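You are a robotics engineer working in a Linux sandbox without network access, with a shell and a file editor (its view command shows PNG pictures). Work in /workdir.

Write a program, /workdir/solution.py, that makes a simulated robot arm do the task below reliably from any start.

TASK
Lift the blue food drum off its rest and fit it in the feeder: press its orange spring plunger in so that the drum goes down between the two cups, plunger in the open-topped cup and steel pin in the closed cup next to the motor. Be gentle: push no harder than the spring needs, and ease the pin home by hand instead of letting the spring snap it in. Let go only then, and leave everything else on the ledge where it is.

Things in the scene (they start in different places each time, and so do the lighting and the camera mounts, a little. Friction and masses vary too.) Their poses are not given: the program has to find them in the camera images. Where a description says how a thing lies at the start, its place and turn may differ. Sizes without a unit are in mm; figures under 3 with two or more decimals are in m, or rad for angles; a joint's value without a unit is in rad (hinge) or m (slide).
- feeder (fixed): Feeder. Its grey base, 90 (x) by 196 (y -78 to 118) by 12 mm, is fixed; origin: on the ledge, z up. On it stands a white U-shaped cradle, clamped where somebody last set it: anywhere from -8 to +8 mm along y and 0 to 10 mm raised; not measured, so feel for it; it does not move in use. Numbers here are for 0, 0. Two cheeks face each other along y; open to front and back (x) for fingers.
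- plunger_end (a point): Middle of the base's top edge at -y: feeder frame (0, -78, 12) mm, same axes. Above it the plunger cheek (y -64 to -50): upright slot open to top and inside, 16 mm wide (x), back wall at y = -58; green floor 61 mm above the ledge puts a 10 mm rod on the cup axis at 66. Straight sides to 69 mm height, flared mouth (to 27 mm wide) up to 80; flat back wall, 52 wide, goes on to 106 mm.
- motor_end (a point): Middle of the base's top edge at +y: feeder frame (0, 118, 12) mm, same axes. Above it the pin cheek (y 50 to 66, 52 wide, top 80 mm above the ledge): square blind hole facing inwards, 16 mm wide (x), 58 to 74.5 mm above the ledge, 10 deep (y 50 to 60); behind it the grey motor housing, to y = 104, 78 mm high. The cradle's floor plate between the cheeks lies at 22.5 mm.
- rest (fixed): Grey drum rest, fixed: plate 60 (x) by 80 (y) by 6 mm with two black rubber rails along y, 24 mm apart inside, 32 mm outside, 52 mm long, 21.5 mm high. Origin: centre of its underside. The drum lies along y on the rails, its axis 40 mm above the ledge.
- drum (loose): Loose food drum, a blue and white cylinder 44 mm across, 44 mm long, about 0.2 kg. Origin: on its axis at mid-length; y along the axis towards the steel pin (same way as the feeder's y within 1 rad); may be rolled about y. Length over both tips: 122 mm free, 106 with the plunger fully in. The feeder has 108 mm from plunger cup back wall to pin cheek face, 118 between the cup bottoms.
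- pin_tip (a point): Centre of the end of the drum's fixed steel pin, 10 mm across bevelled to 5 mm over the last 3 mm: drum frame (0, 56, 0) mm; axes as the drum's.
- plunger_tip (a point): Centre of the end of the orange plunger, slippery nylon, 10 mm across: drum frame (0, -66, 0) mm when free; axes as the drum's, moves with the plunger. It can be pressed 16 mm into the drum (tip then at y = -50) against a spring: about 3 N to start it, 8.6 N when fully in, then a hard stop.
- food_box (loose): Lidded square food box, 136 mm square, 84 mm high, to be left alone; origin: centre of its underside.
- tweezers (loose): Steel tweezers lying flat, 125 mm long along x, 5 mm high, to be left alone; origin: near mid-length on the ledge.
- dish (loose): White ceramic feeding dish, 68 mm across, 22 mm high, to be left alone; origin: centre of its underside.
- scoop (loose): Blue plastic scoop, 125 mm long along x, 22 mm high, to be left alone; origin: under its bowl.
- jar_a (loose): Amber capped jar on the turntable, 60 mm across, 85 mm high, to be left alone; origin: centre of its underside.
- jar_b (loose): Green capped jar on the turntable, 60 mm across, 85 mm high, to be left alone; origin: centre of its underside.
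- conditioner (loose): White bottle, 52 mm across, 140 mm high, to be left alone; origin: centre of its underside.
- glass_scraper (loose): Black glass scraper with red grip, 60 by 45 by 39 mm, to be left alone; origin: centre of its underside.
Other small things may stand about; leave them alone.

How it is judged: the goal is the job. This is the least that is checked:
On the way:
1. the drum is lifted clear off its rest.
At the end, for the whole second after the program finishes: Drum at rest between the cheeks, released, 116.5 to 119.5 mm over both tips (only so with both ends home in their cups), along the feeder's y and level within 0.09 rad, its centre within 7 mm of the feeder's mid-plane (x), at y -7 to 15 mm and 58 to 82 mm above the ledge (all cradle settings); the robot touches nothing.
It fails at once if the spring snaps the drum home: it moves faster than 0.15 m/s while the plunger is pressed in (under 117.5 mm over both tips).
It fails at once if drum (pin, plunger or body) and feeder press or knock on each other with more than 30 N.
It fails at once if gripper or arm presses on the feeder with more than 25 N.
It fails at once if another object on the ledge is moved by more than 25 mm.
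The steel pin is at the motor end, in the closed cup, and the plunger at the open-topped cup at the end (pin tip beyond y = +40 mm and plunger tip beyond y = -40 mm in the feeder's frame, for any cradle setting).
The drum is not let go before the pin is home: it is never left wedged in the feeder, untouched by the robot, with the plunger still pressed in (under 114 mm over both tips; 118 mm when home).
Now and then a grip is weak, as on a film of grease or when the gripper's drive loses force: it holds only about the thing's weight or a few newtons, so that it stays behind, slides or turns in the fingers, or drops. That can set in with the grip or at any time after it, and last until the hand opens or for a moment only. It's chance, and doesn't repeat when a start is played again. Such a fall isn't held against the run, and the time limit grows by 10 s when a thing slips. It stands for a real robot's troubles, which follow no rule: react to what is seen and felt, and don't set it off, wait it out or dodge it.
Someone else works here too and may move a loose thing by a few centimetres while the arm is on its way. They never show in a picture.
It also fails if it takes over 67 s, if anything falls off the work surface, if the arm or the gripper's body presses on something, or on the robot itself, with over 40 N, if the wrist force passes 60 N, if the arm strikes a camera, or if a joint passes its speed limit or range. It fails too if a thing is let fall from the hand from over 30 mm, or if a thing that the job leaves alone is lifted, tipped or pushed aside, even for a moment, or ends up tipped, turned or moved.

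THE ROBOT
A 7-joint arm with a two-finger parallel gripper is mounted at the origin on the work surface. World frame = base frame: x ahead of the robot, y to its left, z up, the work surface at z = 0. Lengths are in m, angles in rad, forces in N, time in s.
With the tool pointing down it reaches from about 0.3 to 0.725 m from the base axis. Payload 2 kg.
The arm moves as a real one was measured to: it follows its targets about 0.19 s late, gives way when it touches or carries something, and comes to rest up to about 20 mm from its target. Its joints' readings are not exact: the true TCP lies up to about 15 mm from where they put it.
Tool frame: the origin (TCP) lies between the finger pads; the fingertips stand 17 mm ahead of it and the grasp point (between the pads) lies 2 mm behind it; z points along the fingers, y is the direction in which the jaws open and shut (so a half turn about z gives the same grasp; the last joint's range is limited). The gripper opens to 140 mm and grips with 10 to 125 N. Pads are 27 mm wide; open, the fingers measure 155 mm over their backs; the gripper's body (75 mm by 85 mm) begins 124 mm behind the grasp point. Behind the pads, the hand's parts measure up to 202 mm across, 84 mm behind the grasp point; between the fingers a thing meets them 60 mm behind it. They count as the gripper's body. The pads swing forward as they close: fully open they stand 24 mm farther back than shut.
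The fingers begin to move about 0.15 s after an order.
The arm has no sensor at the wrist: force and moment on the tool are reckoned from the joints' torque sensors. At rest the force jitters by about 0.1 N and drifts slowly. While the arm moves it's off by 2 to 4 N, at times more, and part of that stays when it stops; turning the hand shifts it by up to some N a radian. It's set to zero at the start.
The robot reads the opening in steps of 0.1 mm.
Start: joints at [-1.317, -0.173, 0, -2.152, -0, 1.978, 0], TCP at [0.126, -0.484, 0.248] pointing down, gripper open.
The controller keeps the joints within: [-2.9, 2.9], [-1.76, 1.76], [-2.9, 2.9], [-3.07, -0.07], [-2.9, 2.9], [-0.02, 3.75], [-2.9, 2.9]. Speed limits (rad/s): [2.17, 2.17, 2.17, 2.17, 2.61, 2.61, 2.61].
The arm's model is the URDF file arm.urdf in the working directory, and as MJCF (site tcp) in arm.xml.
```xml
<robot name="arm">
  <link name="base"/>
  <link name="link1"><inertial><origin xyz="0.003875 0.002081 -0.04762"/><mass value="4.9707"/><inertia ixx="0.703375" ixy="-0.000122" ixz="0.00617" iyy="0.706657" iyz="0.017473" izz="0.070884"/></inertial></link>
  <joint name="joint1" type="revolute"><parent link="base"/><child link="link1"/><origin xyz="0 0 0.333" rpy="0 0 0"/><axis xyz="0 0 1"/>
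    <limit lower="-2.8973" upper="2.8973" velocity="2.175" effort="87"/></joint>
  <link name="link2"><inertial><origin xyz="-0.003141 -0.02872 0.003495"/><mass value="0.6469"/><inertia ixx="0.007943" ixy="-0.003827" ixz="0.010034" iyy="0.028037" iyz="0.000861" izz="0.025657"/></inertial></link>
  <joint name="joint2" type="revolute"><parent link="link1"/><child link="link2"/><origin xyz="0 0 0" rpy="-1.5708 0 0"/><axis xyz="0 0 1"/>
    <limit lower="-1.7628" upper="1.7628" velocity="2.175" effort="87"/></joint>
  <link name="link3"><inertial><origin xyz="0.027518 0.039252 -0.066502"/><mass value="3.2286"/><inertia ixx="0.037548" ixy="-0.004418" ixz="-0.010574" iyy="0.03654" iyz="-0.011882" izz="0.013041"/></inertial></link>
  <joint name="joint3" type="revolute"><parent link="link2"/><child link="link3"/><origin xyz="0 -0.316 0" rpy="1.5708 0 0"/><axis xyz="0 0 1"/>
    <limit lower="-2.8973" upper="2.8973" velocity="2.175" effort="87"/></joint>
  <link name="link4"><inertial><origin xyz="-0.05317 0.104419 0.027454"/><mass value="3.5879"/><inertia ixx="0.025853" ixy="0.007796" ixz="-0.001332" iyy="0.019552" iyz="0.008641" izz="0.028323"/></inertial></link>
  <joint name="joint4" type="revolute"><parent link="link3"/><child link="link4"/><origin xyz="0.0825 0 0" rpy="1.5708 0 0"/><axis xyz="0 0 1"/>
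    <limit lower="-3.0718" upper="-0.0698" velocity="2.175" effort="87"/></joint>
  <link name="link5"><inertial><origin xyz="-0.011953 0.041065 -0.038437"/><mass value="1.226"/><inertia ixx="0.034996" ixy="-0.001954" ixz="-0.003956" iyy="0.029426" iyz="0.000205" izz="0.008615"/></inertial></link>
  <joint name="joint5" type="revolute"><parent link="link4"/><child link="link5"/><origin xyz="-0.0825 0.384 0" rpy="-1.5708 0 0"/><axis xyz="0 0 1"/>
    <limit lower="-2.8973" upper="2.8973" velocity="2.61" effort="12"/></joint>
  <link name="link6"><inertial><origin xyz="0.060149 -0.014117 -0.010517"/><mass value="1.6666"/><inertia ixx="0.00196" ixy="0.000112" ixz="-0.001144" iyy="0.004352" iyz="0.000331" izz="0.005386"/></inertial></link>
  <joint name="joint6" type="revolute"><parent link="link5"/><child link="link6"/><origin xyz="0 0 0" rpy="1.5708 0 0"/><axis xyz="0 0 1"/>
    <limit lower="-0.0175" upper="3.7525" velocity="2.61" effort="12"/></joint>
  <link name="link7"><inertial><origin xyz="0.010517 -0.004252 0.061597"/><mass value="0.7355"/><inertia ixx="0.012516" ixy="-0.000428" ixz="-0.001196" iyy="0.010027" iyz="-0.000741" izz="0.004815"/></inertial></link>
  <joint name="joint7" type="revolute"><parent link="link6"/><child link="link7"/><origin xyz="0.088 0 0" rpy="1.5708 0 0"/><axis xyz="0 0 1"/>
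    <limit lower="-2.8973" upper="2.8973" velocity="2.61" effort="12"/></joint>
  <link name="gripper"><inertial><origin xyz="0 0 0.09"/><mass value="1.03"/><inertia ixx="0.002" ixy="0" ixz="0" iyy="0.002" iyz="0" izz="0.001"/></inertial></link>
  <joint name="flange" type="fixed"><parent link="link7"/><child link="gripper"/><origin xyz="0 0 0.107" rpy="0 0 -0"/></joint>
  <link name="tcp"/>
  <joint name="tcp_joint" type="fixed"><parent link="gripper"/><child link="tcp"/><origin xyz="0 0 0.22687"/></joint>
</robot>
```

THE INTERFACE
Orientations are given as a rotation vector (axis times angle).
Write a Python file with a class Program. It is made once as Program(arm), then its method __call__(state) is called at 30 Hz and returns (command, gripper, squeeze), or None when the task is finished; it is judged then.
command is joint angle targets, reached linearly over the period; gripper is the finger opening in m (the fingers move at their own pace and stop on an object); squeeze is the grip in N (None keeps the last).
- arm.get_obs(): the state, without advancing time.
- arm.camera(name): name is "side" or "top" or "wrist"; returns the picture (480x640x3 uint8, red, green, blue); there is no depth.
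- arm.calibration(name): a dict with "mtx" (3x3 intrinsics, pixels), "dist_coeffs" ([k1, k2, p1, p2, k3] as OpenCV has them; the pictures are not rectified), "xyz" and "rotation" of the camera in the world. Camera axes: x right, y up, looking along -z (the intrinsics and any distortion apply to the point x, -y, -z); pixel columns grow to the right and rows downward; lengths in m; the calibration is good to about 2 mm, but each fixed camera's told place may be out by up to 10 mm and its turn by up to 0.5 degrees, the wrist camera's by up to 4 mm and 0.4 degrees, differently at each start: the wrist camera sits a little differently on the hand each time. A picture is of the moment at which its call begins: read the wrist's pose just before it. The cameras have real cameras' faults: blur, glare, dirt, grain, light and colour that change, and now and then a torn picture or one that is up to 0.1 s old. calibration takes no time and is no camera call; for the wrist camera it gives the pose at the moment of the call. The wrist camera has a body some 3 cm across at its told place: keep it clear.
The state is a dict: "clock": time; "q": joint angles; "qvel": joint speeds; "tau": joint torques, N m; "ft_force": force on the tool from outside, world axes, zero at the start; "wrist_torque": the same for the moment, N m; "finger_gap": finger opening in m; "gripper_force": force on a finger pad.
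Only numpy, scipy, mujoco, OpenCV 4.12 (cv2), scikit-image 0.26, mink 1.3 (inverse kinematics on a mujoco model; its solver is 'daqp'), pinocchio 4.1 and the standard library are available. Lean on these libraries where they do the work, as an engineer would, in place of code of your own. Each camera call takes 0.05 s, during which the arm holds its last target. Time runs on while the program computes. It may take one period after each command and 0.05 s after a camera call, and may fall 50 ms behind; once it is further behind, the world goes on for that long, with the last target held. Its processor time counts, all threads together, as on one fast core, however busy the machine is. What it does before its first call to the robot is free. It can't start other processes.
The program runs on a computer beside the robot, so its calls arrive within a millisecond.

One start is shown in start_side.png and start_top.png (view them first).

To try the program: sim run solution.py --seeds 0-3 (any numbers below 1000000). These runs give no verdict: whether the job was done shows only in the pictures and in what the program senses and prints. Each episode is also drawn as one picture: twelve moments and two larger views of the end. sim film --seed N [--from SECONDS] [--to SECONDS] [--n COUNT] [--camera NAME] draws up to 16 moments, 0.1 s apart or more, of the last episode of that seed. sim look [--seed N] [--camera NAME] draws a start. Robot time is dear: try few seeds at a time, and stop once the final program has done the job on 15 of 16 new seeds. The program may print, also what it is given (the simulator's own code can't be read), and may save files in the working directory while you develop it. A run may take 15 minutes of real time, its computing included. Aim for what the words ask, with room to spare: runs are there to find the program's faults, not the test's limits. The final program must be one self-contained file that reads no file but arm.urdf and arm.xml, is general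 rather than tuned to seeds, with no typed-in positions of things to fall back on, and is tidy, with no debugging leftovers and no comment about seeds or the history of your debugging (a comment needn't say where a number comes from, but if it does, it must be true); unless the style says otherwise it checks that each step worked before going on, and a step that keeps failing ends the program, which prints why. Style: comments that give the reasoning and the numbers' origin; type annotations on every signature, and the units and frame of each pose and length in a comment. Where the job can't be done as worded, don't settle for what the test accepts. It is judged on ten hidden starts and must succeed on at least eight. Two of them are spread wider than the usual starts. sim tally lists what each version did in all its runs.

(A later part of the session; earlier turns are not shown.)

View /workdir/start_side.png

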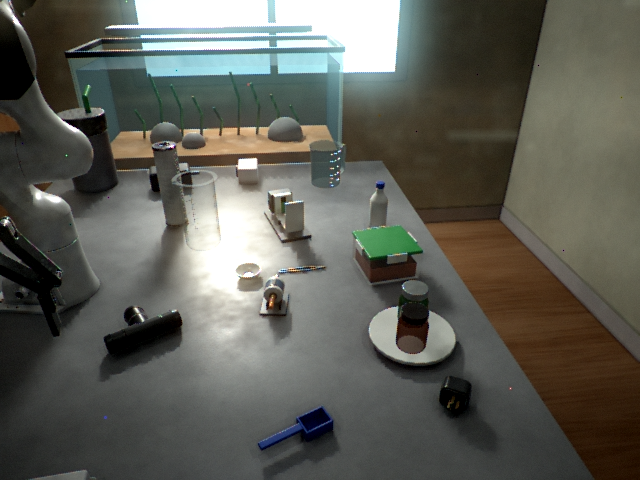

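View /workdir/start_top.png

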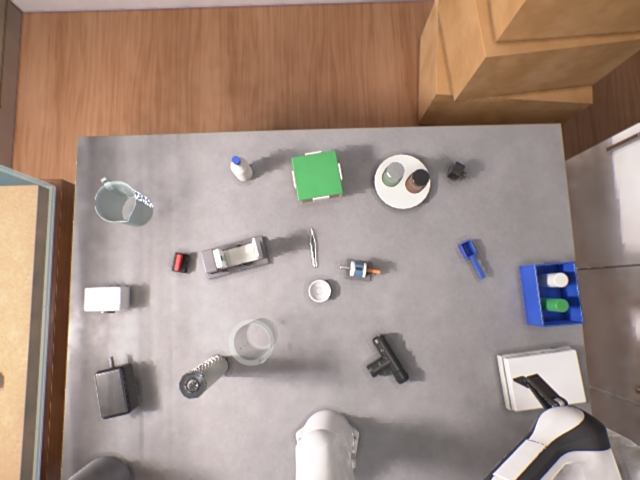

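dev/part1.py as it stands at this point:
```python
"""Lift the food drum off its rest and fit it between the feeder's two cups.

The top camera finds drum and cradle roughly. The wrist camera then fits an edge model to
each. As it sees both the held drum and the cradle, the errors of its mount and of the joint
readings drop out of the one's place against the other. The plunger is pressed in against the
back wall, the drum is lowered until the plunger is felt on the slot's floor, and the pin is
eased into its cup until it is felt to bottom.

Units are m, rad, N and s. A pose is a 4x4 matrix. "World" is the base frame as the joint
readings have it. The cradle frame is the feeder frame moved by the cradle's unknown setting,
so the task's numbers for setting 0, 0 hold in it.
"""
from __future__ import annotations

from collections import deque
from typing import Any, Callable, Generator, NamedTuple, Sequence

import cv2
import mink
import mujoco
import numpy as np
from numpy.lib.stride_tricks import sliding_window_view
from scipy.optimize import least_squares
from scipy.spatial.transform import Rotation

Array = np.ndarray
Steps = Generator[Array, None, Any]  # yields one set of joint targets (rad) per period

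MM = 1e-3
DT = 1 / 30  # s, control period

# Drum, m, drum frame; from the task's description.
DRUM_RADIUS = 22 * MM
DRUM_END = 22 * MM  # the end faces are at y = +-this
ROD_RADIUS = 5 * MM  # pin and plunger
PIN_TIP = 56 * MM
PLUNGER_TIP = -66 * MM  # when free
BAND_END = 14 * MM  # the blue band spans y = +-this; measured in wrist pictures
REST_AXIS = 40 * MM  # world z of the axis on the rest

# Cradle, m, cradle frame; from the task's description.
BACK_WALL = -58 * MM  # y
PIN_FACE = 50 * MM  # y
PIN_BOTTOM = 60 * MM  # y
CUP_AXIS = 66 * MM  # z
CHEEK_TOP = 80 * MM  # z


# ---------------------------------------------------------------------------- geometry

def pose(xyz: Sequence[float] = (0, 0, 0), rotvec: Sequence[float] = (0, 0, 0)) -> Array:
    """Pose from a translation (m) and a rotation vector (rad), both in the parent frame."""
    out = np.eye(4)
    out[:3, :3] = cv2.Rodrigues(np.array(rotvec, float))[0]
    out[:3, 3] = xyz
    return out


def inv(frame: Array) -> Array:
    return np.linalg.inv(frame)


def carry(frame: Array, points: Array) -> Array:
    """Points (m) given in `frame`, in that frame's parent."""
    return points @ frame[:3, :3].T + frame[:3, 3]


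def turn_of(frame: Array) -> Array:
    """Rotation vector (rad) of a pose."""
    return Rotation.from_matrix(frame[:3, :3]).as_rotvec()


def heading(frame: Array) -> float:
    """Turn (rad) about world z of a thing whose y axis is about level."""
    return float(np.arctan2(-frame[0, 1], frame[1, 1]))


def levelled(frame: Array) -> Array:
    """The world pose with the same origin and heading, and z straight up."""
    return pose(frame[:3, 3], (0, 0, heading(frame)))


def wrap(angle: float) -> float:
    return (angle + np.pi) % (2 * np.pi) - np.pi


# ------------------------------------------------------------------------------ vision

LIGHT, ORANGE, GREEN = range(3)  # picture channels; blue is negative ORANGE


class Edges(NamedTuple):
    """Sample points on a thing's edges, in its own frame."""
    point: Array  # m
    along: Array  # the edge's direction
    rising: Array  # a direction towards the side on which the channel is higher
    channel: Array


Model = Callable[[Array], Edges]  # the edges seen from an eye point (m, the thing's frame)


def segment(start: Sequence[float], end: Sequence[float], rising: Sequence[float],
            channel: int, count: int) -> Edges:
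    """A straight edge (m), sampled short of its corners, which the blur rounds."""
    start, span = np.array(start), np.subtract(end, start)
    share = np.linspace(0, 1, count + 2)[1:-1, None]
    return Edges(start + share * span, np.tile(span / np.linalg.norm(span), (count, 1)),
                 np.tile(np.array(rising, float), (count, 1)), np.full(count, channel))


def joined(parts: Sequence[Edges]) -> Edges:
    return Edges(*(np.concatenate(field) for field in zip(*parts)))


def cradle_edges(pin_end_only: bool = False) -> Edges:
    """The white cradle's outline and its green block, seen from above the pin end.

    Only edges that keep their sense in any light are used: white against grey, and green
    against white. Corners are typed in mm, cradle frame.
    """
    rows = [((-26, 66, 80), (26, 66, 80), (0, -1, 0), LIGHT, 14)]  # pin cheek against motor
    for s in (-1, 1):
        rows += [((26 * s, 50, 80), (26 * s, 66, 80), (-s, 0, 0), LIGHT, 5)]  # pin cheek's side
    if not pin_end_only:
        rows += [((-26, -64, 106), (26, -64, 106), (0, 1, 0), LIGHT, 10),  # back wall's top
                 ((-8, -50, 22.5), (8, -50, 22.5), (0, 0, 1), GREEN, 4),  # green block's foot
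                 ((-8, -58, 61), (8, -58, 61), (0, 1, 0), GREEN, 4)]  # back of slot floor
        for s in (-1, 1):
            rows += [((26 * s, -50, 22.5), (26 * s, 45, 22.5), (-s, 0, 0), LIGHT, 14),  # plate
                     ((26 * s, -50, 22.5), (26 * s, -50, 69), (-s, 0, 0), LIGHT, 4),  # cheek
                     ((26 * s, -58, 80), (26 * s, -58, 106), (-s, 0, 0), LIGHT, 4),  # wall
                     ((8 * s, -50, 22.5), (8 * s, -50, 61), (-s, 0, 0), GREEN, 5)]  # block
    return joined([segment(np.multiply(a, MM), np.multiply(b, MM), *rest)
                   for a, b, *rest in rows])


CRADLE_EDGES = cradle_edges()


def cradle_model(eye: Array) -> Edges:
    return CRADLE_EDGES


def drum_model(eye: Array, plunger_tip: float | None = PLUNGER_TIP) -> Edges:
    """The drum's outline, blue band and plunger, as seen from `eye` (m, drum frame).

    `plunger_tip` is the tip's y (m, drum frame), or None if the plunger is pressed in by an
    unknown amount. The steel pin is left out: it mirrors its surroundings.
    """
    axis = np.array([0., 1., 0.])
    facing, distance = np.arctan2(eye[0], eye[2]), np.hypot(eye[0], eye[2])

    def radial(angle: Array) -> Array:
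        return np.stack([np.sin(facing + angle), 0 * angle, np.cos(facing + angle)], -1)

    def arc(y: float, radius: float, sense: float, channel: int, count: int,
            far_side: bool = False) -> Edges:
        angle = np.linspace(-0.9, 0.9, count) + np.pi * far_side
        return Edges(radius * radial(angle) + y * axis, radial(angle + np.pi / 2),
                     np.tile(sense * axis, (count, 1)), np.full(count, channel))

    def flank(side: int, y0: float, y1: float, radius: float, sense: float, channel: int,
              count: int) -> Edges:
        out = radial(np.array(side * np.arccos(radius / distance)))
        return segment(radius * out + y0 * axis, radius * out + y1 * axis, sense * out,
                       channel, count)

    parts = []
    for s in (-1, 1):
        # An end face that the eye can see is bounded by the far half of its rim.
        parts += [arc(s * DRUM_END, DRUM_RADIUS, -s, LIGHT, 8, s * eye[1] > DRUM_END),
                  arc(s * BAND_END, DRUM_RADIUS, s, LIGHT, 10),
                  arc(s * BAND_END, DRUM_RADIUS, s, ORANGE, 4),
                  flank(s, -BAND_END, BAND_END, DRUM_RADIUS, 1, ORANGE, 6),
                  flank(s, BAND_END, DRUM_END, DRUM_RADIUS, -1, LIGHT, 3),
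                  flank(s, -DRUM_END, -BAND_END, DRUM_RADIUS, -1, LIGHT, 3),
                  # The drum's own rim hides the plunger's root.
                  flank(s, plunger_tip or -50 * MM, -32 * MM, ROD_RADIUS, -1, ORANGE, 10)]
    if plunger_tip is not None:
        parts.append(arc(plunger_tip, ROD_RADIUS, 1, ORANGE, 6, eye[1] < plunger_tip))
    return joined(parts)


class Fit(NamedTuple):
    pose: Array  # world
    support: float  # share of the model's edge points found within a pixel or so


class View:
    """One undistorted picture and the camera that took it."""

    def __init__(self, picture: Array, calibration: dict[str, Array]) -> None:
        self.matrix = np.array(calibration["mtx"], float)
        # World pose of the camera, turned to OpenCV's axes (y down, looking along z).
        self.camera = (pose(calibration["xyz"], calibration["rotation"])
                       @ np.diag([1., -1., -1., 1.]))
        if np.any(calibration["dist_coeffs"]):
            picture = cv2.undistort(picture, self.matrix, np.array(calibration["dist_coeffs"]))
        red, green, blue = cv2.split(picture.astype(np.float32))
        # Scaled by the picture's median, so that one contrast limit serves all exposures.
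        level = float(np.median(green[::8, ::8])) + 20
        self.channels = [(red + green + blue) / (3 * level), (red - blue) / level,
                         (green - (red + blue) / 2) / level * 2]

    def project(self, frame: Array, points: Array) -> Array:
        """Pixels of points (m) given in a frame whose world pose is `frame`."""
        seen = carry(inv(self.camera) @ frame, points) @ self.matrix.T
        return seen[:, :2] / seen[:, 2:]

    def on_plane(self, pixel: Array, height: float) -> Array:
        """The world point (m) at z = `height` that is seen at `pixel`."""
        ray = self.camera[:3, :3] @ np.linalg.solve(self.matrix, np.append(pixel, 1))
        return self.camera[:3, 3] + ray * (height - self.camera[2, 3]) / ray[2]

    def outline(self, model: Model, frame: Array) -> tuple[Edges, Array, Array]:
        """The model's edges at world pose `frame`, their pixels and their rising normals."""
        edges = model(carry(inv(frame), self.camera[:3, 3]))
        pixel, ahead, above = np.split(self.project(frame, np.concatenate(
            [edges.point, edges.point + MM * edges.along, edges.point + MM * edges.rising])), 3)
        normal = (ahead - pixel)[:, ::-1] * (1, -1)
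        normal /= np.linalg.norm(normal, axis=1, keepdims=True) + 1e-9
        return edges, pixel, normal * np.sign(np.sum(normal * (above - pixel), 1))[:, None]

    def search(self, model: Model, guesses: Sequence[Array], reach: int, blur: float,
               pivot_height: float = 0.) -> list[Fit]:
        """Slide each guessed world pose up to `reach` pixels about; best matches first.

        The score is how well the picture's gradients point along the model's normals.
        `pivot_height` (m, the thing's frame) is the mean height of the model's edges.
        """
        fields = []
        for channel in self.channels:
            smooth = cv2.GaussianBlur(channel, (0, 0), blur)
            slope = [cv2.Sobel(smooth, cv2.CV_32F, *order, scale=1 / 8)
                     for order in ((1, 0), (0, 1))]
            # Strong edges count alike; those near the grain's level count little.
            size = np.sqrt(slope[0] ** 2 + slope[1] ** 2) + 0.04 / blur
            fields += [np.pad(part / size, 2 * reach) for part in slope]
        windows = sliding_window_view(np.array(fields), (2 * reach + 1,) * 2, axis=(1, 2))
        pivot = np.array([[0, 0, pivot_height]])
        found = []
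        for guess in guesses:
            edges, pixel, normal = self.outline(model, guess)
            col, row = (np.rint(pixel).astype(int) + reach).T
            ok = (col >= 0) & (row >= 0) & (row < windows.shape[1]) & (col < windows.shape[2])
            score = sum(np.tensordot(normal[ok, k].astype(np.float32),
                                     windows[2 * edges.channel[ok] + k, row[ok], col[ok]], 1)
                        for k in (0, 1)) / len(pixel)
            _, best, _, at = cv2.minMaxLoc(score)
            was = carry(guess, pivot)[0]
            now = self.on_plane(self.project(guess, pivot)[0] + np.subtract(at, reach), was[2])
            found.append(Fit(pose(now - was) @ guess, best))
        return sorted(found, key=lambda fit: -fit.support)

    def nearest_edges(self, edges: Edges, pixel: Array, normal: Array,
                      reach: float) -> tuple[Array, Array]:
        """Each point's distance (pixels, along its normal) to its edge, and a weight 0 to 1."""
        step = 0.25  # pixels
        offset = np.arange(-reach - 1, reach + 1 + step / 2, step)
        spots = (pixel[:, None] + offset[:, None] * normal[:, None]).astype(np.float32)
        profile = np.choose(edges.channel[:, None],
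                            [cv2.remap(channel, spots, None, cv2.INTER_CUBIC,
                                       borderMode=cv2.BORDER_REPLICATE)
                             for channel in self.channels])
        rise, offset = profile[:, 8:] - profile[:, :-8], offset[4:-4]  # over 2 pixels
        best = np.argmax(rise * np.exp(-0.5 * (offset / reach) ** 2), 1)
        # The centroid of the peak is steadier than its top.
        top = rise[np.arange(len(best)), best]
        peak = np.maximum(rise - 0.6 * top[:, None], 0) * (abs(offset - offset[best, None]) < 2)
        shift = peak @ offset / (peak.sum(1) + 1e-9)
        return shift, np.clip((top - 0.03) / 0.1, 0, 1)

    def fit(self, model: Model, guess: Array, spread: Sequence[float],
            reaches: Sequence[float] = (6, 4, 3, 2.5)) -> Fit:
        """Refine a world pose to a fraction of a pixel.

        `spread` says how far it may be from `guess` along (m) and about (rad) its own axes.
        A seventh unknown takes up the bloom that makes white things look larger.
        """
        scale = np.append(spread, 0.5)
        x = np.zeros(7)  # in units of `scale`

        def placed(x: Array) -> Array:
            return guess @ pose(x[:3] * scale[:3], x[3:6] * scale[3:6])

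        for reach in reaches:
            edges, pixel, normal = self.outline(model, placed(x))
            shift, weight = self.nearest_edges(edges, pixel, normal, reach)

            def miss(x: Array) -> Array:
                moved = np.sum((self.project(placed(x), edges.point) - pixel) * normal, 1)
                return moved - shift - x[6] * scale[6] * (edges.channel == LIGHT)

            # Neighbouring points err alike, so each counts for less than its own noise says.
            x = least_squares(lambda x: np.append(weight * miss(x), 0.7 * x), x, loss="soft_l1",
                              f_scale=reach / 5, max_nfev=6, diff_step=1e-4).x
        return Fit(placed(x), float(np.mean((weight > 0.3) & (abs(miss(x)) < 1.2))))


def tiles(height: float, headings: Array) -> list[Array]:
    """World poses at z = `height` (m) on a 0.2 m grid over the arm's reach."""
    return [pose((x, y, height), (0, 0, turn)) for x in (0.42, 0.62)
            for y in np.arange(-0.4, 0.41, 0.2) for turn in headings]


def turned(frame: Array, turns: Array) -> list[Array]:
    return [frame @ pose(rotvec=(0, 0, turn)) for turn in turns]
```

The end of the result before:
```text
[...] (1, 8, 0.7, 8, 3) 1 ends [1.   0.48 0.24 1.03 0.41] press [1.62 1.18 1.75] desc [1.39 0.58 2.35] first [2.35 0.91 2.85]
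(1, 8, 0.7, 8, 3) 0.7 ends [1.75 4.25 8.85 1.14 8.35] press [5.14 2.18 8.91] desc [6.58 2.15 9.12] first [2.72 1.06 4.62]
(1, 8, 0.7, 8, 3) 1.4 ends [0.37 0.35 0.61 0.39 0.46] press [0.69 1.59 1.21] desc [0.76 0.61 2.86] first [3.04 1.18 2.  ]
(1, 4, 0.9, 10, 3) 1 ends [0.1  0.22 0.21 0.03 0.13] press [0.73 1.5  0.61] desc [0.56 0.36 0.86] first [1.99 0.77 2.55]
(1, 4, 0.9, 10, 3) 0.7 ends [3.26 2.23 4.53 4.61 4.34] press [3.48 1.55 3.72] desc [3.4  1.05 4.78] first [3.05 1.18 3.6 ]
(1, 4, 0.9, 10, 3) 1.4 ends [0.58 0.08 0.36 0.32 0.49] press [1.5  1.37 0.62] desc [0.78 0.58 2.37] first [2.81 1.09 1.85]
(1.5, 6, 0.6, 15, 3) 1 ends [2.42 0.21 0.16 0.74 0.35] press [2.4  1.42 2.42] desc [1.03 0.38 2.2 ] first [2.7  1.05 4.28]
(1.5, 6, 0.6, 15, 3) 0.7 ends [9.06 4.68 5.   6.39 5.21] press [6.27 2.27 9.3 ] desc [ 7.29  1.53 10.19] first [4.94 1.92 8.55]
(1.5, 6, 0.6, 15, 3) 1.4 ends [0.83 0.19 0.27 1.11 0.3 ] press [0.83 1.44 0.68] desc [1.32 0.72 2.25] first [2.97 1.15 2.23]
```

```bash
cd /workdir; python - <<'E'
s=open('dev/part1.py').read()
a=s.index('    def fit(self'); s=s[:a]
s=s.replace('''    def __init__(self, picture: Array, calibration: dict[str, Array]) -> None:
''','''    def __init__(self, picture: Array, calibration: dict[str, Array],
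                 tcp: Array | None = None) -> None:
        """`tcp` is the TCP's world pose at that moment, if the camera rides on the hand."""
        self.tcp = tcp
''')
s=s.replace('''    def project(self, frame: Array, points: Array) -> Array:
        """Pixels of points (m) given in a frame whose world pose is `frame`."""
        seen = carry(inv(self.camera) @ frame''','''    def tilt_hand(self, tilt: Array) -> None:
        """Take the hand to be turned by `tilt` (a pose, tool frame) from where it is read."""
        self.hand = self.tcp @ tilt
        self.camera = self.hand @ self.mount

    def project(self, frame: Array, points: Array) -> Array:
        """Pixels of points (m) given in a frame whose world pose is `frame`."""
        seen = carry(inv(self.camera) @ frame''')
s=s.replace('''        self.tcp = tcp
''','')
s=s.replace('''        if np.any(calibration["dist''','''        self.tcp = self.hand = tcp
        self.mount = None if tcp is None else inv(tcp) @ self.camera  # tool frame
        if np.any(calibration["dist''')
s=s.replace('''        rows += [((26 * s, 50, 80), (26 * s, 66, 80), (-s, 0, 0), LIGHT, 5)]  # pin cheek's side
''','''        rows += [((26 * s, 50, 80), (26 * s, 66, 80), (-s, 0, 0), LIGHT, 5),  # pin cheek's side
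                 ((26 * s, 10, 22.5), (26 * s, 42, 22.5), (-s, 0, 0), LIGHT, 5)]  # floor plate
''').replace("(26 * s, 45, 22.5), (-s, 0, 0), LIGHT, 14)","(26 * s, 10, 22.5), (-s, 0, 0), LIGHT, 9)")
s=s.replace('''CRADLE_EDGES = cradle_edges()


def cradle_model(eye: Array) -> Edges:
    return CRADLE_EDGES
''','''CRADLE_EDGES, PIN_END_EDGES = cradle_edges(), cradle_edges(pin_end_only=True)


def cradle_model(eye: Array) -> Edges:
    return CRADLE_EDGES


def pin_end_model(eye: Array) -> Edges:
    """The part of the cradle that the held drum does not hide."""
    return PIN_END_EDGES
''')
s=s.replace("from typing import","from functools import partial\nfrom typing import")
open('dev/part1.py','w').write(s)
E
cat > dev/part2.py <<'E'

def refine(views: Sequence[View], model: Model, guess: Array, spread: Sequence[float],
           tilt_spread: float = 0., reaches: Sequence[float] = (6, 4, 3, 2.5)) -> Fit:
    """Fit a thing's world pose to wrist pictures, to a fraction of a pixel.

    `spread` says how far it may be from `guess` along (m) and about (rad) its own axes. With
    pictures from two heights the parallax also shows the hand's tilt, which the joint
    readings miss by some 0.03 rad; given a `tilt_spread` (rad), the views are corrected for
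    it. One more unknown takes up the bloom (pixels) that makes white things look larger.
    """
    scale = np.array([*spread, tilt_spread, tilt_spread, 0.5])
    free = scale > 0
    tilt = inv(views[0].tcp) @ views[0].hand

    def unpack(x: Array) -> tuple[Array, float]:
        values = np.zeros(len(scale))
        values[free] = x * scale[free]
        for view in views:
            view.tilt_hand(tilt @ pose(rotvec=(*values[6:8], 0)))
        return guess @ pose(values[:3], values[3:6]), values[8]

    def misses(x: Array) -> Array:
        frame, bloom = unpack(x)
        return np.concatenate([
            np.sum((view.project(frame, edges.point) - pixel) * normal, 1)
            - bloom * (edges.channel == LIGHT)
            for view, (edges, pixel, normal) in zip(views, outlines)]) - shift

    x, frame = np.zeros(free.sum()), guess
    for reach in reaches:
        outlines = [view.outline(model, frame) for view in views]
        shift, weight = np.hstack([view.nearest_edges(*outline, reach)
                                   for view, outline in zip(views, outlines)])
        # Neighbouring points err alike, so the guess weighs more than their noise would say.
        x = least_squares(lambda x: np.append(weight * misses(x), 0.7 * x), x, loss="soft_l1",
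                          f_scale=reach / 5, max_nfev=4).x
        frame = unpack(x)[0]
    return Fit(frame, float(np.mean((weight > 0.3) & (abs(misses(x)) < 1.2))))


class Thing(NamedTuple):
    """What to look for and from where."""
    name: str
    model: Model
    edge_height: float  # m, own frame: mean height of the model's edges
    heights: tuple[float, ...]  # m, world z at which its origin may lie, likeliest first
    pitches: tuple[float, ...]  # rad, about its own x: how it may lean
    high_look: float  # m, world z of the TCP for the first close picture
    low_look: float  # m, z of the TCP above its origin for the second


# A fallen drum lies on the ledge or across the cheeks. The cradle's low look keeps the top of
# the back wall in sight past the gripper's palm.
DRUM = Thing("drum", drum_model, 0.01, (REST_AXIS, DRUM_RADIUS, CHEEK_TOP), (0, -0.25, 0.25),
             0.21, 0.065)
CRADLE = Thing("feeder", cradle_model, 0.06, (5 * MM,), (0,), 0.27, 0.16)

# Search scores in top pictures: the true thing gets 0.55 to 0.8, clutter at most 0.45.
LIKELY = 0.47
# A right fit finds 0.8 or more of its edge points.
SURE = 0.65


def scan(view: View, thing: Thing, headings: Array) -> Fit:
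    """The best match for a thing anywhere in the picture that the arm can reach."""
    on_hand = view.tcp is not None
    tile = 0.12 if on_hand else 0.2  # m: small enough that its look is the same all over
    heights = thing.heights if on_hand else thing.heights[:1]
    spots = np.array([(x, y, z) for x in np.arange(0.3 + tile / 2, 0.76, tile)
                      for y in np.arange(tile / 2 - 0.5, 0.5, tile) for z in heights])
    pixel = view.project(np.eye(4), spots)
    spots = spots[np.all((pixel > 0) & (pixel < view.channels[0].shape[::-1]), 1)]
    reach = int(0.55 * tile * view.matrix[1, 1] / (view.camera[2, 3] - 0.06))
    guesses = [pose(spot, (0, 0, turn)) for spot in spots for turn in headings]
    if not guesses:
        return Fit(np.eye(4), 0.)
    return view.search(thing.model, guesses, reach, 1.5 if on_hand else 1., thing.edge_height)[0]


def spot(view: View, thing: Thing, guess: Array) -> Fit:
    """Fit a thing that is within some 5 cm of the world pose `guess`."""
    reach = int(0.055 * view.matrix[1, 1] / (view.camera[2, 3] - guess[2, 3]))
    level = levelled(guess)
    plain = [level @ pose(rotvec=(0, 0, turn)) for turn in np.arange(-0.24, 0.25, 0.06)]
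    disturbed = [pose((*guess[:2, 3], z), (0, 0, heading(guess) + turn))
                 @ pose(rotvec=(pitch, 0, 0)) for z in thing.heights for pitch in thing.pitches
                 for turn in np.arange(-0.6, 0.61, 0.1)]
    fits = []
    for guesses, lean in ((plain, 0.02), (disturbed, 0.1)):
        start = view.search(thing.model, guesses, reach, 1.5, thing.edge_height)[0].pose
        fits.append(refine([view], thing.model, start, (0.01, 0.01, 0.015, lean, 0, 0.05)))
        if fits[-1].support > 0.8:
            break
    return max(fits, key=lambda fit: fit.support)


# --------------------------------------------------------------------------------- arm

# The arm's own servo, from a fit to logged free motion: springs and dampers in the joints and
# at the flange, and dry friction. It is so soft that the plunger's spring would push the TCP
# back by centimetres, and the friction leaves it some 5 mm short.
JOINT_SPRING = np.array([40, 30, 50, 25, 35, 25, 10.])  # N m/rad
JOINT_DAMPER = np.array([4, 6, 5, 5, 3, 2, 1.])  # N m s/rad
FLANGE_SPRING = np.repeat([400., 15.], 3)  # N/m, N m/rad
FLANGE_DAMPER = np.repeat([37., 2.], 3)  # N s/m, N m s/rad
# N m; joints 3 and 5 hardly moved in the log, so theirs are guesses.
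JOINT_FRICTION = np.array([0.9, 1.1, 0.5, 0.75, 0.6, 0.7, 0.3])

# The outer loop; in a replica of that servo it began to ring at about twice these gains.
GAIN = 0.8
INTEGRAL_GAIN = 4.  # 1/s
FRICTION_SHARE = 0.65  # of the friction is fed forward; more than all of it would chatter
LAG = 3  # periods by which the arm is let trail its path, to cover the servo's delay


class Servo:
    """Makes the soft arm follow a path of hand poses to within about a millimetre."""

    def __init__(self) -> None:
        self.model = mujoco.MjModel.from_xml_path("arm.xml")
        self.measured = mink.Configuration(self.model)
        self.planned = mink.Configuration(self.model)
        self.reach = mink.FrameTask("tcp", "site", position_cost=1., orientation_cost=0.5)
        # Joint 3 is drawn to zero, which keeps the elbow up and clear of the tall things.
        self.elbow = mink.PostureTask(self.model, cost=[0, 0, 0.01, 0, 0, 0, 0])
        self.elbow.set_target(np.zeros(7))
        self.low, self.high = self.model.jnt_range.T + np.array([[0.02], [-0.02]])  # rad
        self.path: deque[Array] = deque(maxlen=LAG + 1)  # planned joint angles, rad
        self.integral = np.zeros(7)  # rad
        self.tilt = np.eye(4)  # the true hand in the tool frame as read
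        self.goal = np.eye(4)  # world pose last asked of the true hand

    def read(self, q: Array) -> None:
        self.measured.update(q)
        if not self.path:
            self.planned.update(q)
            self.path.extend([q.copy()] * (LAG + 1))
            self.goal = self.hand()

    def tcp(self) -> Array:
        """World pose of the TCP by the joint readings."""
        return self.measured.get_transform_frame_to_world("tcp", "site").as_matrix()

    def hand(self) -> Array:
        """World pose of the TCP, corrected for the tilt."""
        return self.tcp() @ self.tilt

    def set_tilt(self, tilt: Array) -> None:
        """Take a new tilt (a pose, tool frame) without moving the arm."""
        self.goal = self.goal @ inv(self.tilt) @ tilt
        self.tilt = tilt

    def step(self, goal: Array, push: Sequence[float] = (0, 0, 0)) -> Array:
        """Joint targets that take the hand to world pose `goal` and exert `push` (N, world)."""
        self.goal = goal
        self.reach.set_target(mink.SE3.from_matrix(goal @ inv(self.tilt)))
        for _ in range(2):
            self.planned.integrate_inplace(
                mink.solve_ik(self.planned, [self.reach, self.elbow], 1., "daqp", 1e-5), 1.)
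        self.path.append(self.planned.q.copy())
        error = self.path[0] - self.measured.q
        speed = (self.path[-1] - self.path[-2]) / DT
        acceleration = (self.path[-1] - 2 * self.path[-2] + self.path[-3]) / DT ** 2
        # Clipped, so that the lag of a fast move does not wind it up.
        self.integral += INTEGRAL_GAIN * DT * np.clip(error, -0.01, 0.01)

        data = self.measured.data
        flange, tip, inertial = np.zeros((6, 7)), np.zeros((3, 7)), np.zeros(7)
        mujoco.mj_jacBody(self.model, data, flange[:3], flange[3:], self.model.body("gripper").id)
        mujoco.mj_jacSite(self.model, data, tip, None, self.model.site("tcp").id)
        mujoco.mj_forward(self.model, data)
        mujoco.mj_mulM(self.model, data, inertial, np.clip(acceleration, -3, 3))
        spring = np.diag(JOINT_SPRING) + flange.T * FLANGE_SPRING @ flange
        damper = np.diag(JOINT_DAMPER) + flange.T * FLANGE_DAMPER @ flange
        # Friction is met in the direction in which each joint ought to go next.
        torque = (inertial + damper @ speed + tip.T @ np.asarray(push, float) + FRICTION_SHARE
                  * JOINT_FRICTION * np.tanh((speed + 10 * error) / 0.01))
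        target = self.path[-2] + GAIN * error + self.integral + np.linalg.solve(spring, torque)
        return np.clip(target, self.low, self.high)


# Tool frame in the frame of a thing below it: pointing down, jaws across the thing's y axis,
# the camera on the +y (pin) side. From there it looks straight down on the pin cheek's face.
OVER = np.array([[0, -1, 0, 0], [-1, 0, 0, 0], [0, 0, -1, 0], [0, 0, 0, 1.]])


def sweep(start: Array, end: Array) -> Callable[[float], Array]:
    """The hand's path between two world poses, as a function of the share (0 to 1) done.

    It swings round the base, not across it, and turns the way that joint 7's range allows.
    """
    ends = []
    for frame in (start, end):
        x, y, z = frame[:3, 3]
        bearing, upright = np.arctan2(y, x), frame @ inv(OVER)
        # Joint 7 is at zero when the tool's x points away from the base.
        turn = bearing + np.pi / 2 + wrap(heading(upright) - bearing - np.pi / 2)
        ends.append(np.array([np.hypot(x, y), bearing, z, turn,
                              *turn_of(inv(levelled(upright)) @ upright)]))

    def at(share: float) -> Array:
        radius, bearing, z, turn, *lean = ends[0] + share * (ends[1] - ends[0])
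        return (pose((radius * np.cos(bearing), radius * np.sin(bearing), z), (0, 0, turn))
                @ pose(rotvec=lean) @ OVER)

    return at


def ease(duration: float) -> Array:
    """Shares (0 to 1) of a move of `duration` (s), one per period, starting and ending at rest."""
    return (1 - np.cos(np.linspace(0, np.pi, max(int(duration / DT), 2) + 1)[1:])) / 2


# --------------------------------------------------------------------------------- job

OPEN = 70 * MM  # clears the drum by 13 mm a side and keeps the hand slim among the jars
SQUEEZE = 80.  # N; friction must hold the spring's 8.6 N and the cups' side loads
LOOKOUTS = ((0.53, 0.17, 0.32), (0.53, -0.17, 0.32))  # m, world: TCP places that see it all

# The drum's centre during the fitting; m, cradle frame.
CARRY_Z = 148 * MM  # the drum's underside clears the back wall by 20 mm
PRESS_Z = 93 * MM  # pin 8 mm above its cheek, plunger's top 8 mm below the wall's top
TOUCH_Y = BACK_WALL - PLUNGER_TIP  # the free plunger just touches the back wall
READY_Y = TOUCH_Y + 6 * MM
PRESSED_Y = TOUCH_Y - 15 * MM  # midway between the pin clearing (14) and the hard stop (16)
HOME_Y = PIN_BOTTOM - PIN_TIP


def spring_force(y: float) -> float:
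    """The plunger's force (N) with the drum's centre at `y` (m, cradle frame).

    3 N to start and 8.6 N at 16 mm; the step to 3 N is spread over 2 mm.
    """
    return float(np.interp(TOUCH_Y - y, (0, 2 * MM, 16 * MM), (0, 3.7, 8.6)))


class Setback(Exception):
    """A step did not work; the job is taken up again from a safe place."""


class GiveUp(Exception):
    """The job cannot be finished."""


class Program:
    def __init__(self, arm: Any) -> None:
        cv2.setNumThreads(1)  # all threads' time counts anyway
        self.arm = arm
        self.servo = Servo()
        self.state: dict[str, Any] = {}
        self.forces: deque[Array] = deque(maxlen=5)  # N, world: enough to calm the jitter
        self.opening = OPEN
        self.squeeze = SQUEEZE
        self.cradle = np.eye(4)  # world pose
        self.held: Array | None = None  # the drum's pose in the hand, while it is gripped
        self.zero = np.zeros(3)  # N, world: the force reading out of contact
        self.steps = self.job()

    def __call__(self, state: dict[str, Any]) -> tuple[Array, float, float] | None:
        self.state = state
        self.servo.read(np.array(state["q"]))
        self.forces.append(np.array(state["ft_force"]))
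        try:
            return next(self.steps), self.opening, self.squeeze
        except StopIteration:
            self.say("done: the drum is in the feeder")
        except GiveUp as reason:
            self.say(f"giving up: {reason}")
        return None

    def say(self, text: str) -> None:
        print(f"{self.state['clock']:5.1f} s  {text}")

    # ---- moving and sensing

    def force(self) -> Array:
        """Force on the tool (N, world) since the last taring."""
        return np.mean(self.forces, 0) - self.zero

    def tare(self) -> None:
        self.zero = np.mean(self.forces, 0)

    def check_grip(self) -> None:
        if self.held is not None and self.state["finger_gap"] < 2 * DRUM_RADIUS - 6 * MM:
            self.held = None
            raise Setback("the drum has left the fingers")

    def tick(self, goal: Array, push: Sequence[float] = (0, 0, 0)) -> Steps:
        """One period towards the hand's world pose `goal`, exerting `push` (N, world)."""
        yield self.servo.step(goal, push)
        self.check_grip()

    def hold(self, duration: float) -> Steps:
        for _ in range(round(duration / DT)):
            yield from self.tick(self.servo.goal)

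    def move(self, goal: Array, speed: float = 0.25, settle: float = 0.4,
             limit: float = np.inf) -> Steps:
        """Take the hand to a world pose at a mean `speed` (m/s), then wait `settle` (s).

        Returns False, stopped, if something pushes it up with more than `limit` (N).
        """
        at = sweep(self.servo.goal, goal)
        marks = [at(share) for share in np.linspace(0, 1, 5)]
        legs = [inv(a) @ b for a, b in zip(marks, marks[1:])]
        length = sum(np.linalg.norm(leg[:3, 3]) for leg in legs)
        turn = sum(np.linalg.norm(turn_of(leg)) for leg in legs)
        # Turning at 0.8 rad/s on average keeps joint 7 well under its speed limit.
        duration = max(length / speed, turn / 0.8, 2.6 * np.sqrt(length), 0.3)
        for share in np.append(ease(duration), np.ones(round(settle / DT))):
            yield from self.tick(at(share))
            if self.force()[2] > limit:
                self.servo.goal = self.servo.hand()
                return False
        return True

    def rise(self, height: float) -> Steps:
        """Take the hand straight up to world z = `height` (m), unless it is there already."""
        gap = height - self.servo.goal[2, 3]
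        if gap > MM:
            yield from self.move(pose((0, 0, gap)) @ self.servo.goal, settle=0)

    def top_view(self) -> View:
        return View(self.arm.camera("top"), self.arm.calibration("top"))

    def wrist_view(self) -> View:
        """A wrist picture. The arm must be at rest, as it may be 0.1 s old."""
        self.servo.read(np.array(self.arm.get_obs()["q"]))
        calibration = self.arm.calibration("wrist")
        view = View(self.arm.camera("wrist"), calibration, self.servo.tcp())
        view.tilt_hand(self.servo.tilt)
        return view

    def look(self, fit: Callable[[View], Fit]) -> tuple[View, Fit]:
        """Fit a wrist picture; a poor fit may be a bad picture, so it gets a second one."""
        for _ in range(2):
            view = self.wrist_view()
            found = fit(view)
            if found.support > SURE:
                break
        return view, found

    # ---- finding things

    def measure(self, thing: Thing, guess: Array) -> Steps:
        """Look at a thing from two heights. Returns its world pose, or None if it isn't there."""
        above = levelled(guess)
        above[2, 3] = thing.high_look
        yield from self.move(above @ OVER, speed=0.33)
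        high, first = self.look(partial(spot, thing=thing, guess=guess))
        if first.support < SURE:
            return None
        yield from self.move(levelled(first.pose) @ pose((0, 0, thing.low_look)) @ OVER)
        low, second = self.look(partial(spot, thing=thing, guess=first.pose))
        if second.support < SURE:
            return None
        # The tilt explains up to 8 mm between the two; more means that the thing has moved.
        if np.linalg.norm((first.pose - second.pose)[:2, 3]) > 10 * MM:
            return second.pose
        leaning = abs(second.pose[2, 1]) > 0.08
        both = refine([high, low], thing.model, second.pose if leaning else levelled(second.pose),
                      (0.01, 0.01, 0.01, 0.05 * leaning, 0, 0.05), tilt_spread=0.03)
        if both.support < SURE:
            return second.pose
        self.servo.set_tilt(inv(low.tcp) @ low.hand)
        return both.pose

    def find(self, thing: Thing, hint: Array | None, headings: Array) -> Steps:
        """Returns a thing's world pose, with the hand above it.

        If it is not near the world pose `hint`, the wrist camera scans from where the hand is
        and from the lookouts, the top camera too: glare or the arm may hide it from either.
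        """
        if hint is not None:
            found = yield from self.measure(thing, hint)
            if found is not None:
                return found
        for place in (None, *LOOKOUTS):
            yield from self.rise(0.27)
            if place is None:
                yield from self.hold(0.3)
            else:
                yield from self.move(pose(place) @ OVER, speed=0.33)
            for camera in (self.wrist_view, self.top_view):
                best = scan(camera(), thing, headings)
                if best.support > LIKELY and np.hypot(*best.pose[:2, 3]) < 0.75:
                    found = yield from self.measure(thing, best.pose)
                    if found is not None:
                        return found
                    break
        raise GiveUp(f"the {thing.name} is nowhere to be seen within reach")

    # ---- holding the drum

    def grip(self, drum: Array) -> Steps:
        """Grip the drum lying at world pose `drum`; the hand is above it."""
        for _ in range(3):
            # Deep in the pads, but with the fingertips (17 mm ahead) well off the ledge.
            depth = np.clip(drum[2, 3] - 27 * MM, -3 * MM, 3 * MM)
            self.tare()
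            if not (yield from self.move(drum @ pose((0, 0, -depth)) @ OVER, speed=0.07, limit=8)):
                raise Setback("the fingers met something on the way to the drum")
            view, seen = self.look(partial(spot, thing=DRUM, guess=drum))
            if seen.support < SURE:
                raise Setback("the drum is no longer where it was")
            shift = inv(drum) @ seen.pose
            if np.linalg.norm(shift[:2, 3]) < 3 * MM and abs(heading(shift)) < 0.05:
                break
            if abs(shift[0, 3]) > 10 * MM:
                raise Setback("the drum has moved")
            drum = drum @ pose(shift[:3, 3], (0, 0, heading(shift)))
        self.opening = 0.
        yield from self.hold(0.8)
        if abs(self.state["finger_gap"] - 2 * DRUM_RADIUS) > 4 * MM:
            raise Setback("the fingers did not close on the drum")
        # The jaws centre the drum, so it is measured anew; it keeps the lean it lay with.
        view, seen = self.look(lambda view: self.fit_held(view, drum, PLUNGER_TIP))
        self.held = inv(view.hand) @ (seen.pose if seen.support > SURE else drum)

    @staticmethod
    def fit_held(view: View, guess: Array, plunger_tip: float | None) -> Fit:
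        """Fit the drum that ought to be in the hand at world pose `guess`."""
        model = partial(drum_model, plunger_tip=plunger_tip)
        start = view.search(model, [guess], 30, 1.5)[0].pose
        return refine([view], model, start, (0.003, 0.005, 0.001, 0.003, 0, 0.03))

    def check_held(self, plunger_tip: float | None = PLUNGER_TIP) -> tuple[View, float]:
        """Measure the drum in the hand again. Returns the picture and how far (m) it slid."""
        view, seen = self.look(lambda view: self.fit_held(view, view.hand @ self.held, plunger_tip))
        if seen.support < SURE:
            return view, np.inf
        was, self.held = self.held, inv(view.hand) @ seen.pose
        return view, float(np.linalg.norm((self.held - was)[:3, 3]))

    def let_go(self) -> Steps:
        self.held = None
        self.opening = OPEN
        yield from self.hold(0.7)

    def put_down(self, place: Array) -> Steps:
        """Lay the drum back at the world pose from which it was taken, and let go."""
        over = place.copy()
        over[2, 3] = self.servo.goal[2, 3]
        yield from self.move(over @ inv(self.held), settle=0)
        yield from self.move(pose((0, 0, 0.025)) @ place @ inv(self.held))
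        self.tare()
        yield from self.move(pose((0, 0, -0.01)) @ place @ inv(self.held), speed=0.025, limit=4)
        yield from self.let_go()

    # ---- fitting the drum

    def drum_at(self) -> Array:
        """The held drum's centre (m, cradle frame)."""
        return (inv(self.cradle) @ self.servo.hand() @ self.held)[:3, 3]

    def cradle_force(self) -> Array:
        """Force on the tool (N, cradle frame); the spring pushes along +y."""
        return self.force() @ self.cradle[:3, :3]

    def steer(self, target: Sequence[float], duration: float, settle: float = 0.,
              stop: Callable[[], bool] = lambda: False, pitch: float = 0.) -> Steps:
        """Take the drum's centre straight to `target` (m, cradle frame), bearing the spring.

        It ends along the cradle's y, but for `pitch` (rad, pin end up). Returns True if
        `stop` ended the move early.
        """
        start = inv(self.cradle) @ self.servo.goal @ self.held
        lean = turn_of(start)
        for share in np.append(ease(duration), np.ones(round(settle / DT))):
            centre = start[:3, 3] + share * (target - start[:3, 3])
            drum = pose(centre, lean + share * ((pitch, 0, 0) - lean))
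            load = spring_force(centre[1]) if centre[2] < PRESS_Z + 5 * MM else 0.
            yield from self.tick(self.cradle @ drum @ inv(self.held), -load * self.cradle[:3, 1])
            if stop():
                return True
        return False

    def sight_cradle(self, view: View) -> None:
        """Correct the cradle's place from its pin end, seen beside the held drum."""
        seen = refine([view], pin_end_model, self.cradle, (0.002, 0.002, 0, 0, 0, 0),
                      reaches=(5, 3, 2.5))
        self.dbg("cradle", seen.support, (inv(self.cradle) @ seen.pose)[:3, 3] / MM)
        if seen.support > SURE:
            self.cradle = seen.pose

    def dbg(self, *a: Any) -> None:
        pass

    def confirm(self, plunger_tip: float | None, allowed: float = 2.5 * MM) -> None:
        """Look at drum and cradle; a drum that slid more than `allowed` (m) is poorly held."""
        view, slid = self.check_held(plunger_tip)
        self.dbg("slid", slid / MM, self.held[:3, 3] / MM, turn_of(self.held @ OVER))
        if slid > allowed:
            raise Setback("the drum slid in the fingers")
        self.sight_cradle(view)
        self.dbg("at", self.drum_at() / MM, self.cradle_force())

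    def fit_drum(self) -> Steps:
        yield from self.move(self.cradle @ pose((0, READY_Y, CARRY_Z)) @ inv(self.held), settle=0.2)
        yield from self.steer((0, READY_Y, PRESS_Z), 1., 0.4)
        self.confirm(PLUNGER_TIP)
        self.tare()
        hard = lambda: self.cradle_force()[1] > 11.5
        yield from self.steer((0, PRESSED_Y + MM, PRESS_Z), 2., 0.4, hard)
        self.confirm(None)
        yield from self.steer((0, PRESSED_Y, PRESS_Z), 0.3, 0.3, hard)
        self.dbg("pressed", self.drum_at() / MM, self.cradle_force())
        z0 = self.cradle_force()[2]
        hit = yield from self.steer((0, PRESSED_Y, CUP_AXIS - 7 * MM), 2.8, 0.5, lambda: self.cradle_force()[2] - z0 > 4)
        floor = self.drum_at()[2]
        self.dbg("floor", hit, self.drum_at() / MM, self.cradle_force())
        yield from self.steer((0, PRESSED_Y, floor + 0.5 * MM), 0.2, 0.3)
        self.confirm(None)
        y0 = self.cradle_force()[1]
        hit = yield from self.steer((0, HOME_Y + 2.5 * MM, floor + 0.5 * MM), 2., 1.5, lambda: self.cradle_force()[1] < y0 - 9)
        self.dbg("home", hit, self.drum_at() / MM, self.cradle_force())
        yield from self.steer(self.drum_at(), 0.1, 0.2)
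        self.confirm(None)
        yield from self.let_go()

    def job(self) -> Steps:
        top = self.top_view()
        drum = scan(top, DRUM, np.arange(0, 2 * np.pi, 0.2))
        hs = heading(drum.pose) + np.arange(-1.1, 1.11, 0.1)
        cradle = scan(top, CRADLE, hs)
        self.cradle = yield from self.find(CRADLE, cradle.pose if cradle.support > LIKELY else None, hs)
        tilt = self.servo.tilt
        self.dbg("cradle", self.cradle[:3, 3] / MM, turn_of(tilt))
        d = yield from self.find(DRUM, drum.pose, np.arange(0, 2 * np.pi, 0.2))
        self.dbg("drum", d[:3, 3] / MM, turn_of(self.servo.tilt))
        try:
            yield from self.grip(d)
            self.dbg("held", self.held[:3, 3] / MM, turn_of(self.held @ OVER), self.state["finger_gap"], self.state["gripper_force"])
            yield from self.rise(self.cradle[2, 3] + CARRY_Z)
            self.servo.set_tilt(tilt)
            yield from self.fit_drum()
        except Setback as e:
            raise GiveUp(e)
        yield from self.rise(0.17)
        yield from self.hold(0.3)
        self.wrist_view()
E
cat > dev/wrap.py <<'E'

import pickle as _pk, os as _os
np.set_printoptions(precision=3, suppress=True, linewidth=200)
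_P = Program
class _Arm:
    def __init__(s, a): s.a=a; s.pics=[]; s.p=None
    def get_obs(s): return s.a.get_obs()
    def calibration(s,n): return s.a.calibration(n)
    def camera(s,n):
        st=s.a.get_obs(); c=s.a.calibration(n); im=s.a.camera(n); p=s.p
        s.pics.append(dict(n=n,st=st,c=c,im=im,tcp=p.servo.tcp(),tilt=p.servo.tilt.copy(),cradle=p.cradle.copy(),held=None if p.held is None else p.held.copy())); return im
class Program(_P):
    def __init__(s, arm):
        super().__init__(_Arm(arm)); s.arm.p=s; s.log=[]
    def dbg(s,*a): print('%.1f'%s.state['clock'],*[('%.2f'%x if isinstance(x,float) else x) for x in a])
    def __call__(s, st):
        try: r=super().__call__(st)
        except Exception:
            import traceback; print(traceback.format_exc()); r=None
        s.log.append(dict(st=st,hand=s.servo.hand(),goal=s.servo.goal.copy(),cradle=s.cradle.copy(),held=s.held,zero=s.zero,cmd=r))
        if r is None:
            k='%d'%(int(s.arm.pics[0]['c']['xyz'][0]*1e6)%100000); print('log',k)
            _pk.dump((s.log,s.arm.pics),open(f'/workdir/data/r{k}.pkl','wb'))
        return r
E
cat dev/part1.py dev/part2.py > solution.py; cat solution.py dev/wrap.py > dev/run.py; sim run dev/run.py --seeds 0
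```

```text
seed 0: ran (16.49 s, 1.19 s of it while the program computed)
  peaks (forces smoothed over 0.04 s; joint_speed as a share of its limit): {'wrist_N': 4.73, 'joint_speed': 0.54}
  printed:
    5.1 cradle [512.198 175.597   9.576] [-0.021 -0.024  0.   ]
    8.4 drum [ 621.518 -179.134   37.449] [ 0.012 -0.036  0.001]
    10.9 held [ 1.452 -0.058 -4.498] [ 0.    -0.001 -0.005] 0.04 79.10
    15.1 slid 3.58 [ 1.539 -0.097 -0.921] [ 0.    -0.003 -0.008]
     15.1 s  giving up: the drum slid in the fingers
    log 36380
seed 0 drawn, picture: /workdir/pics/film_4_0.png
1 run
```

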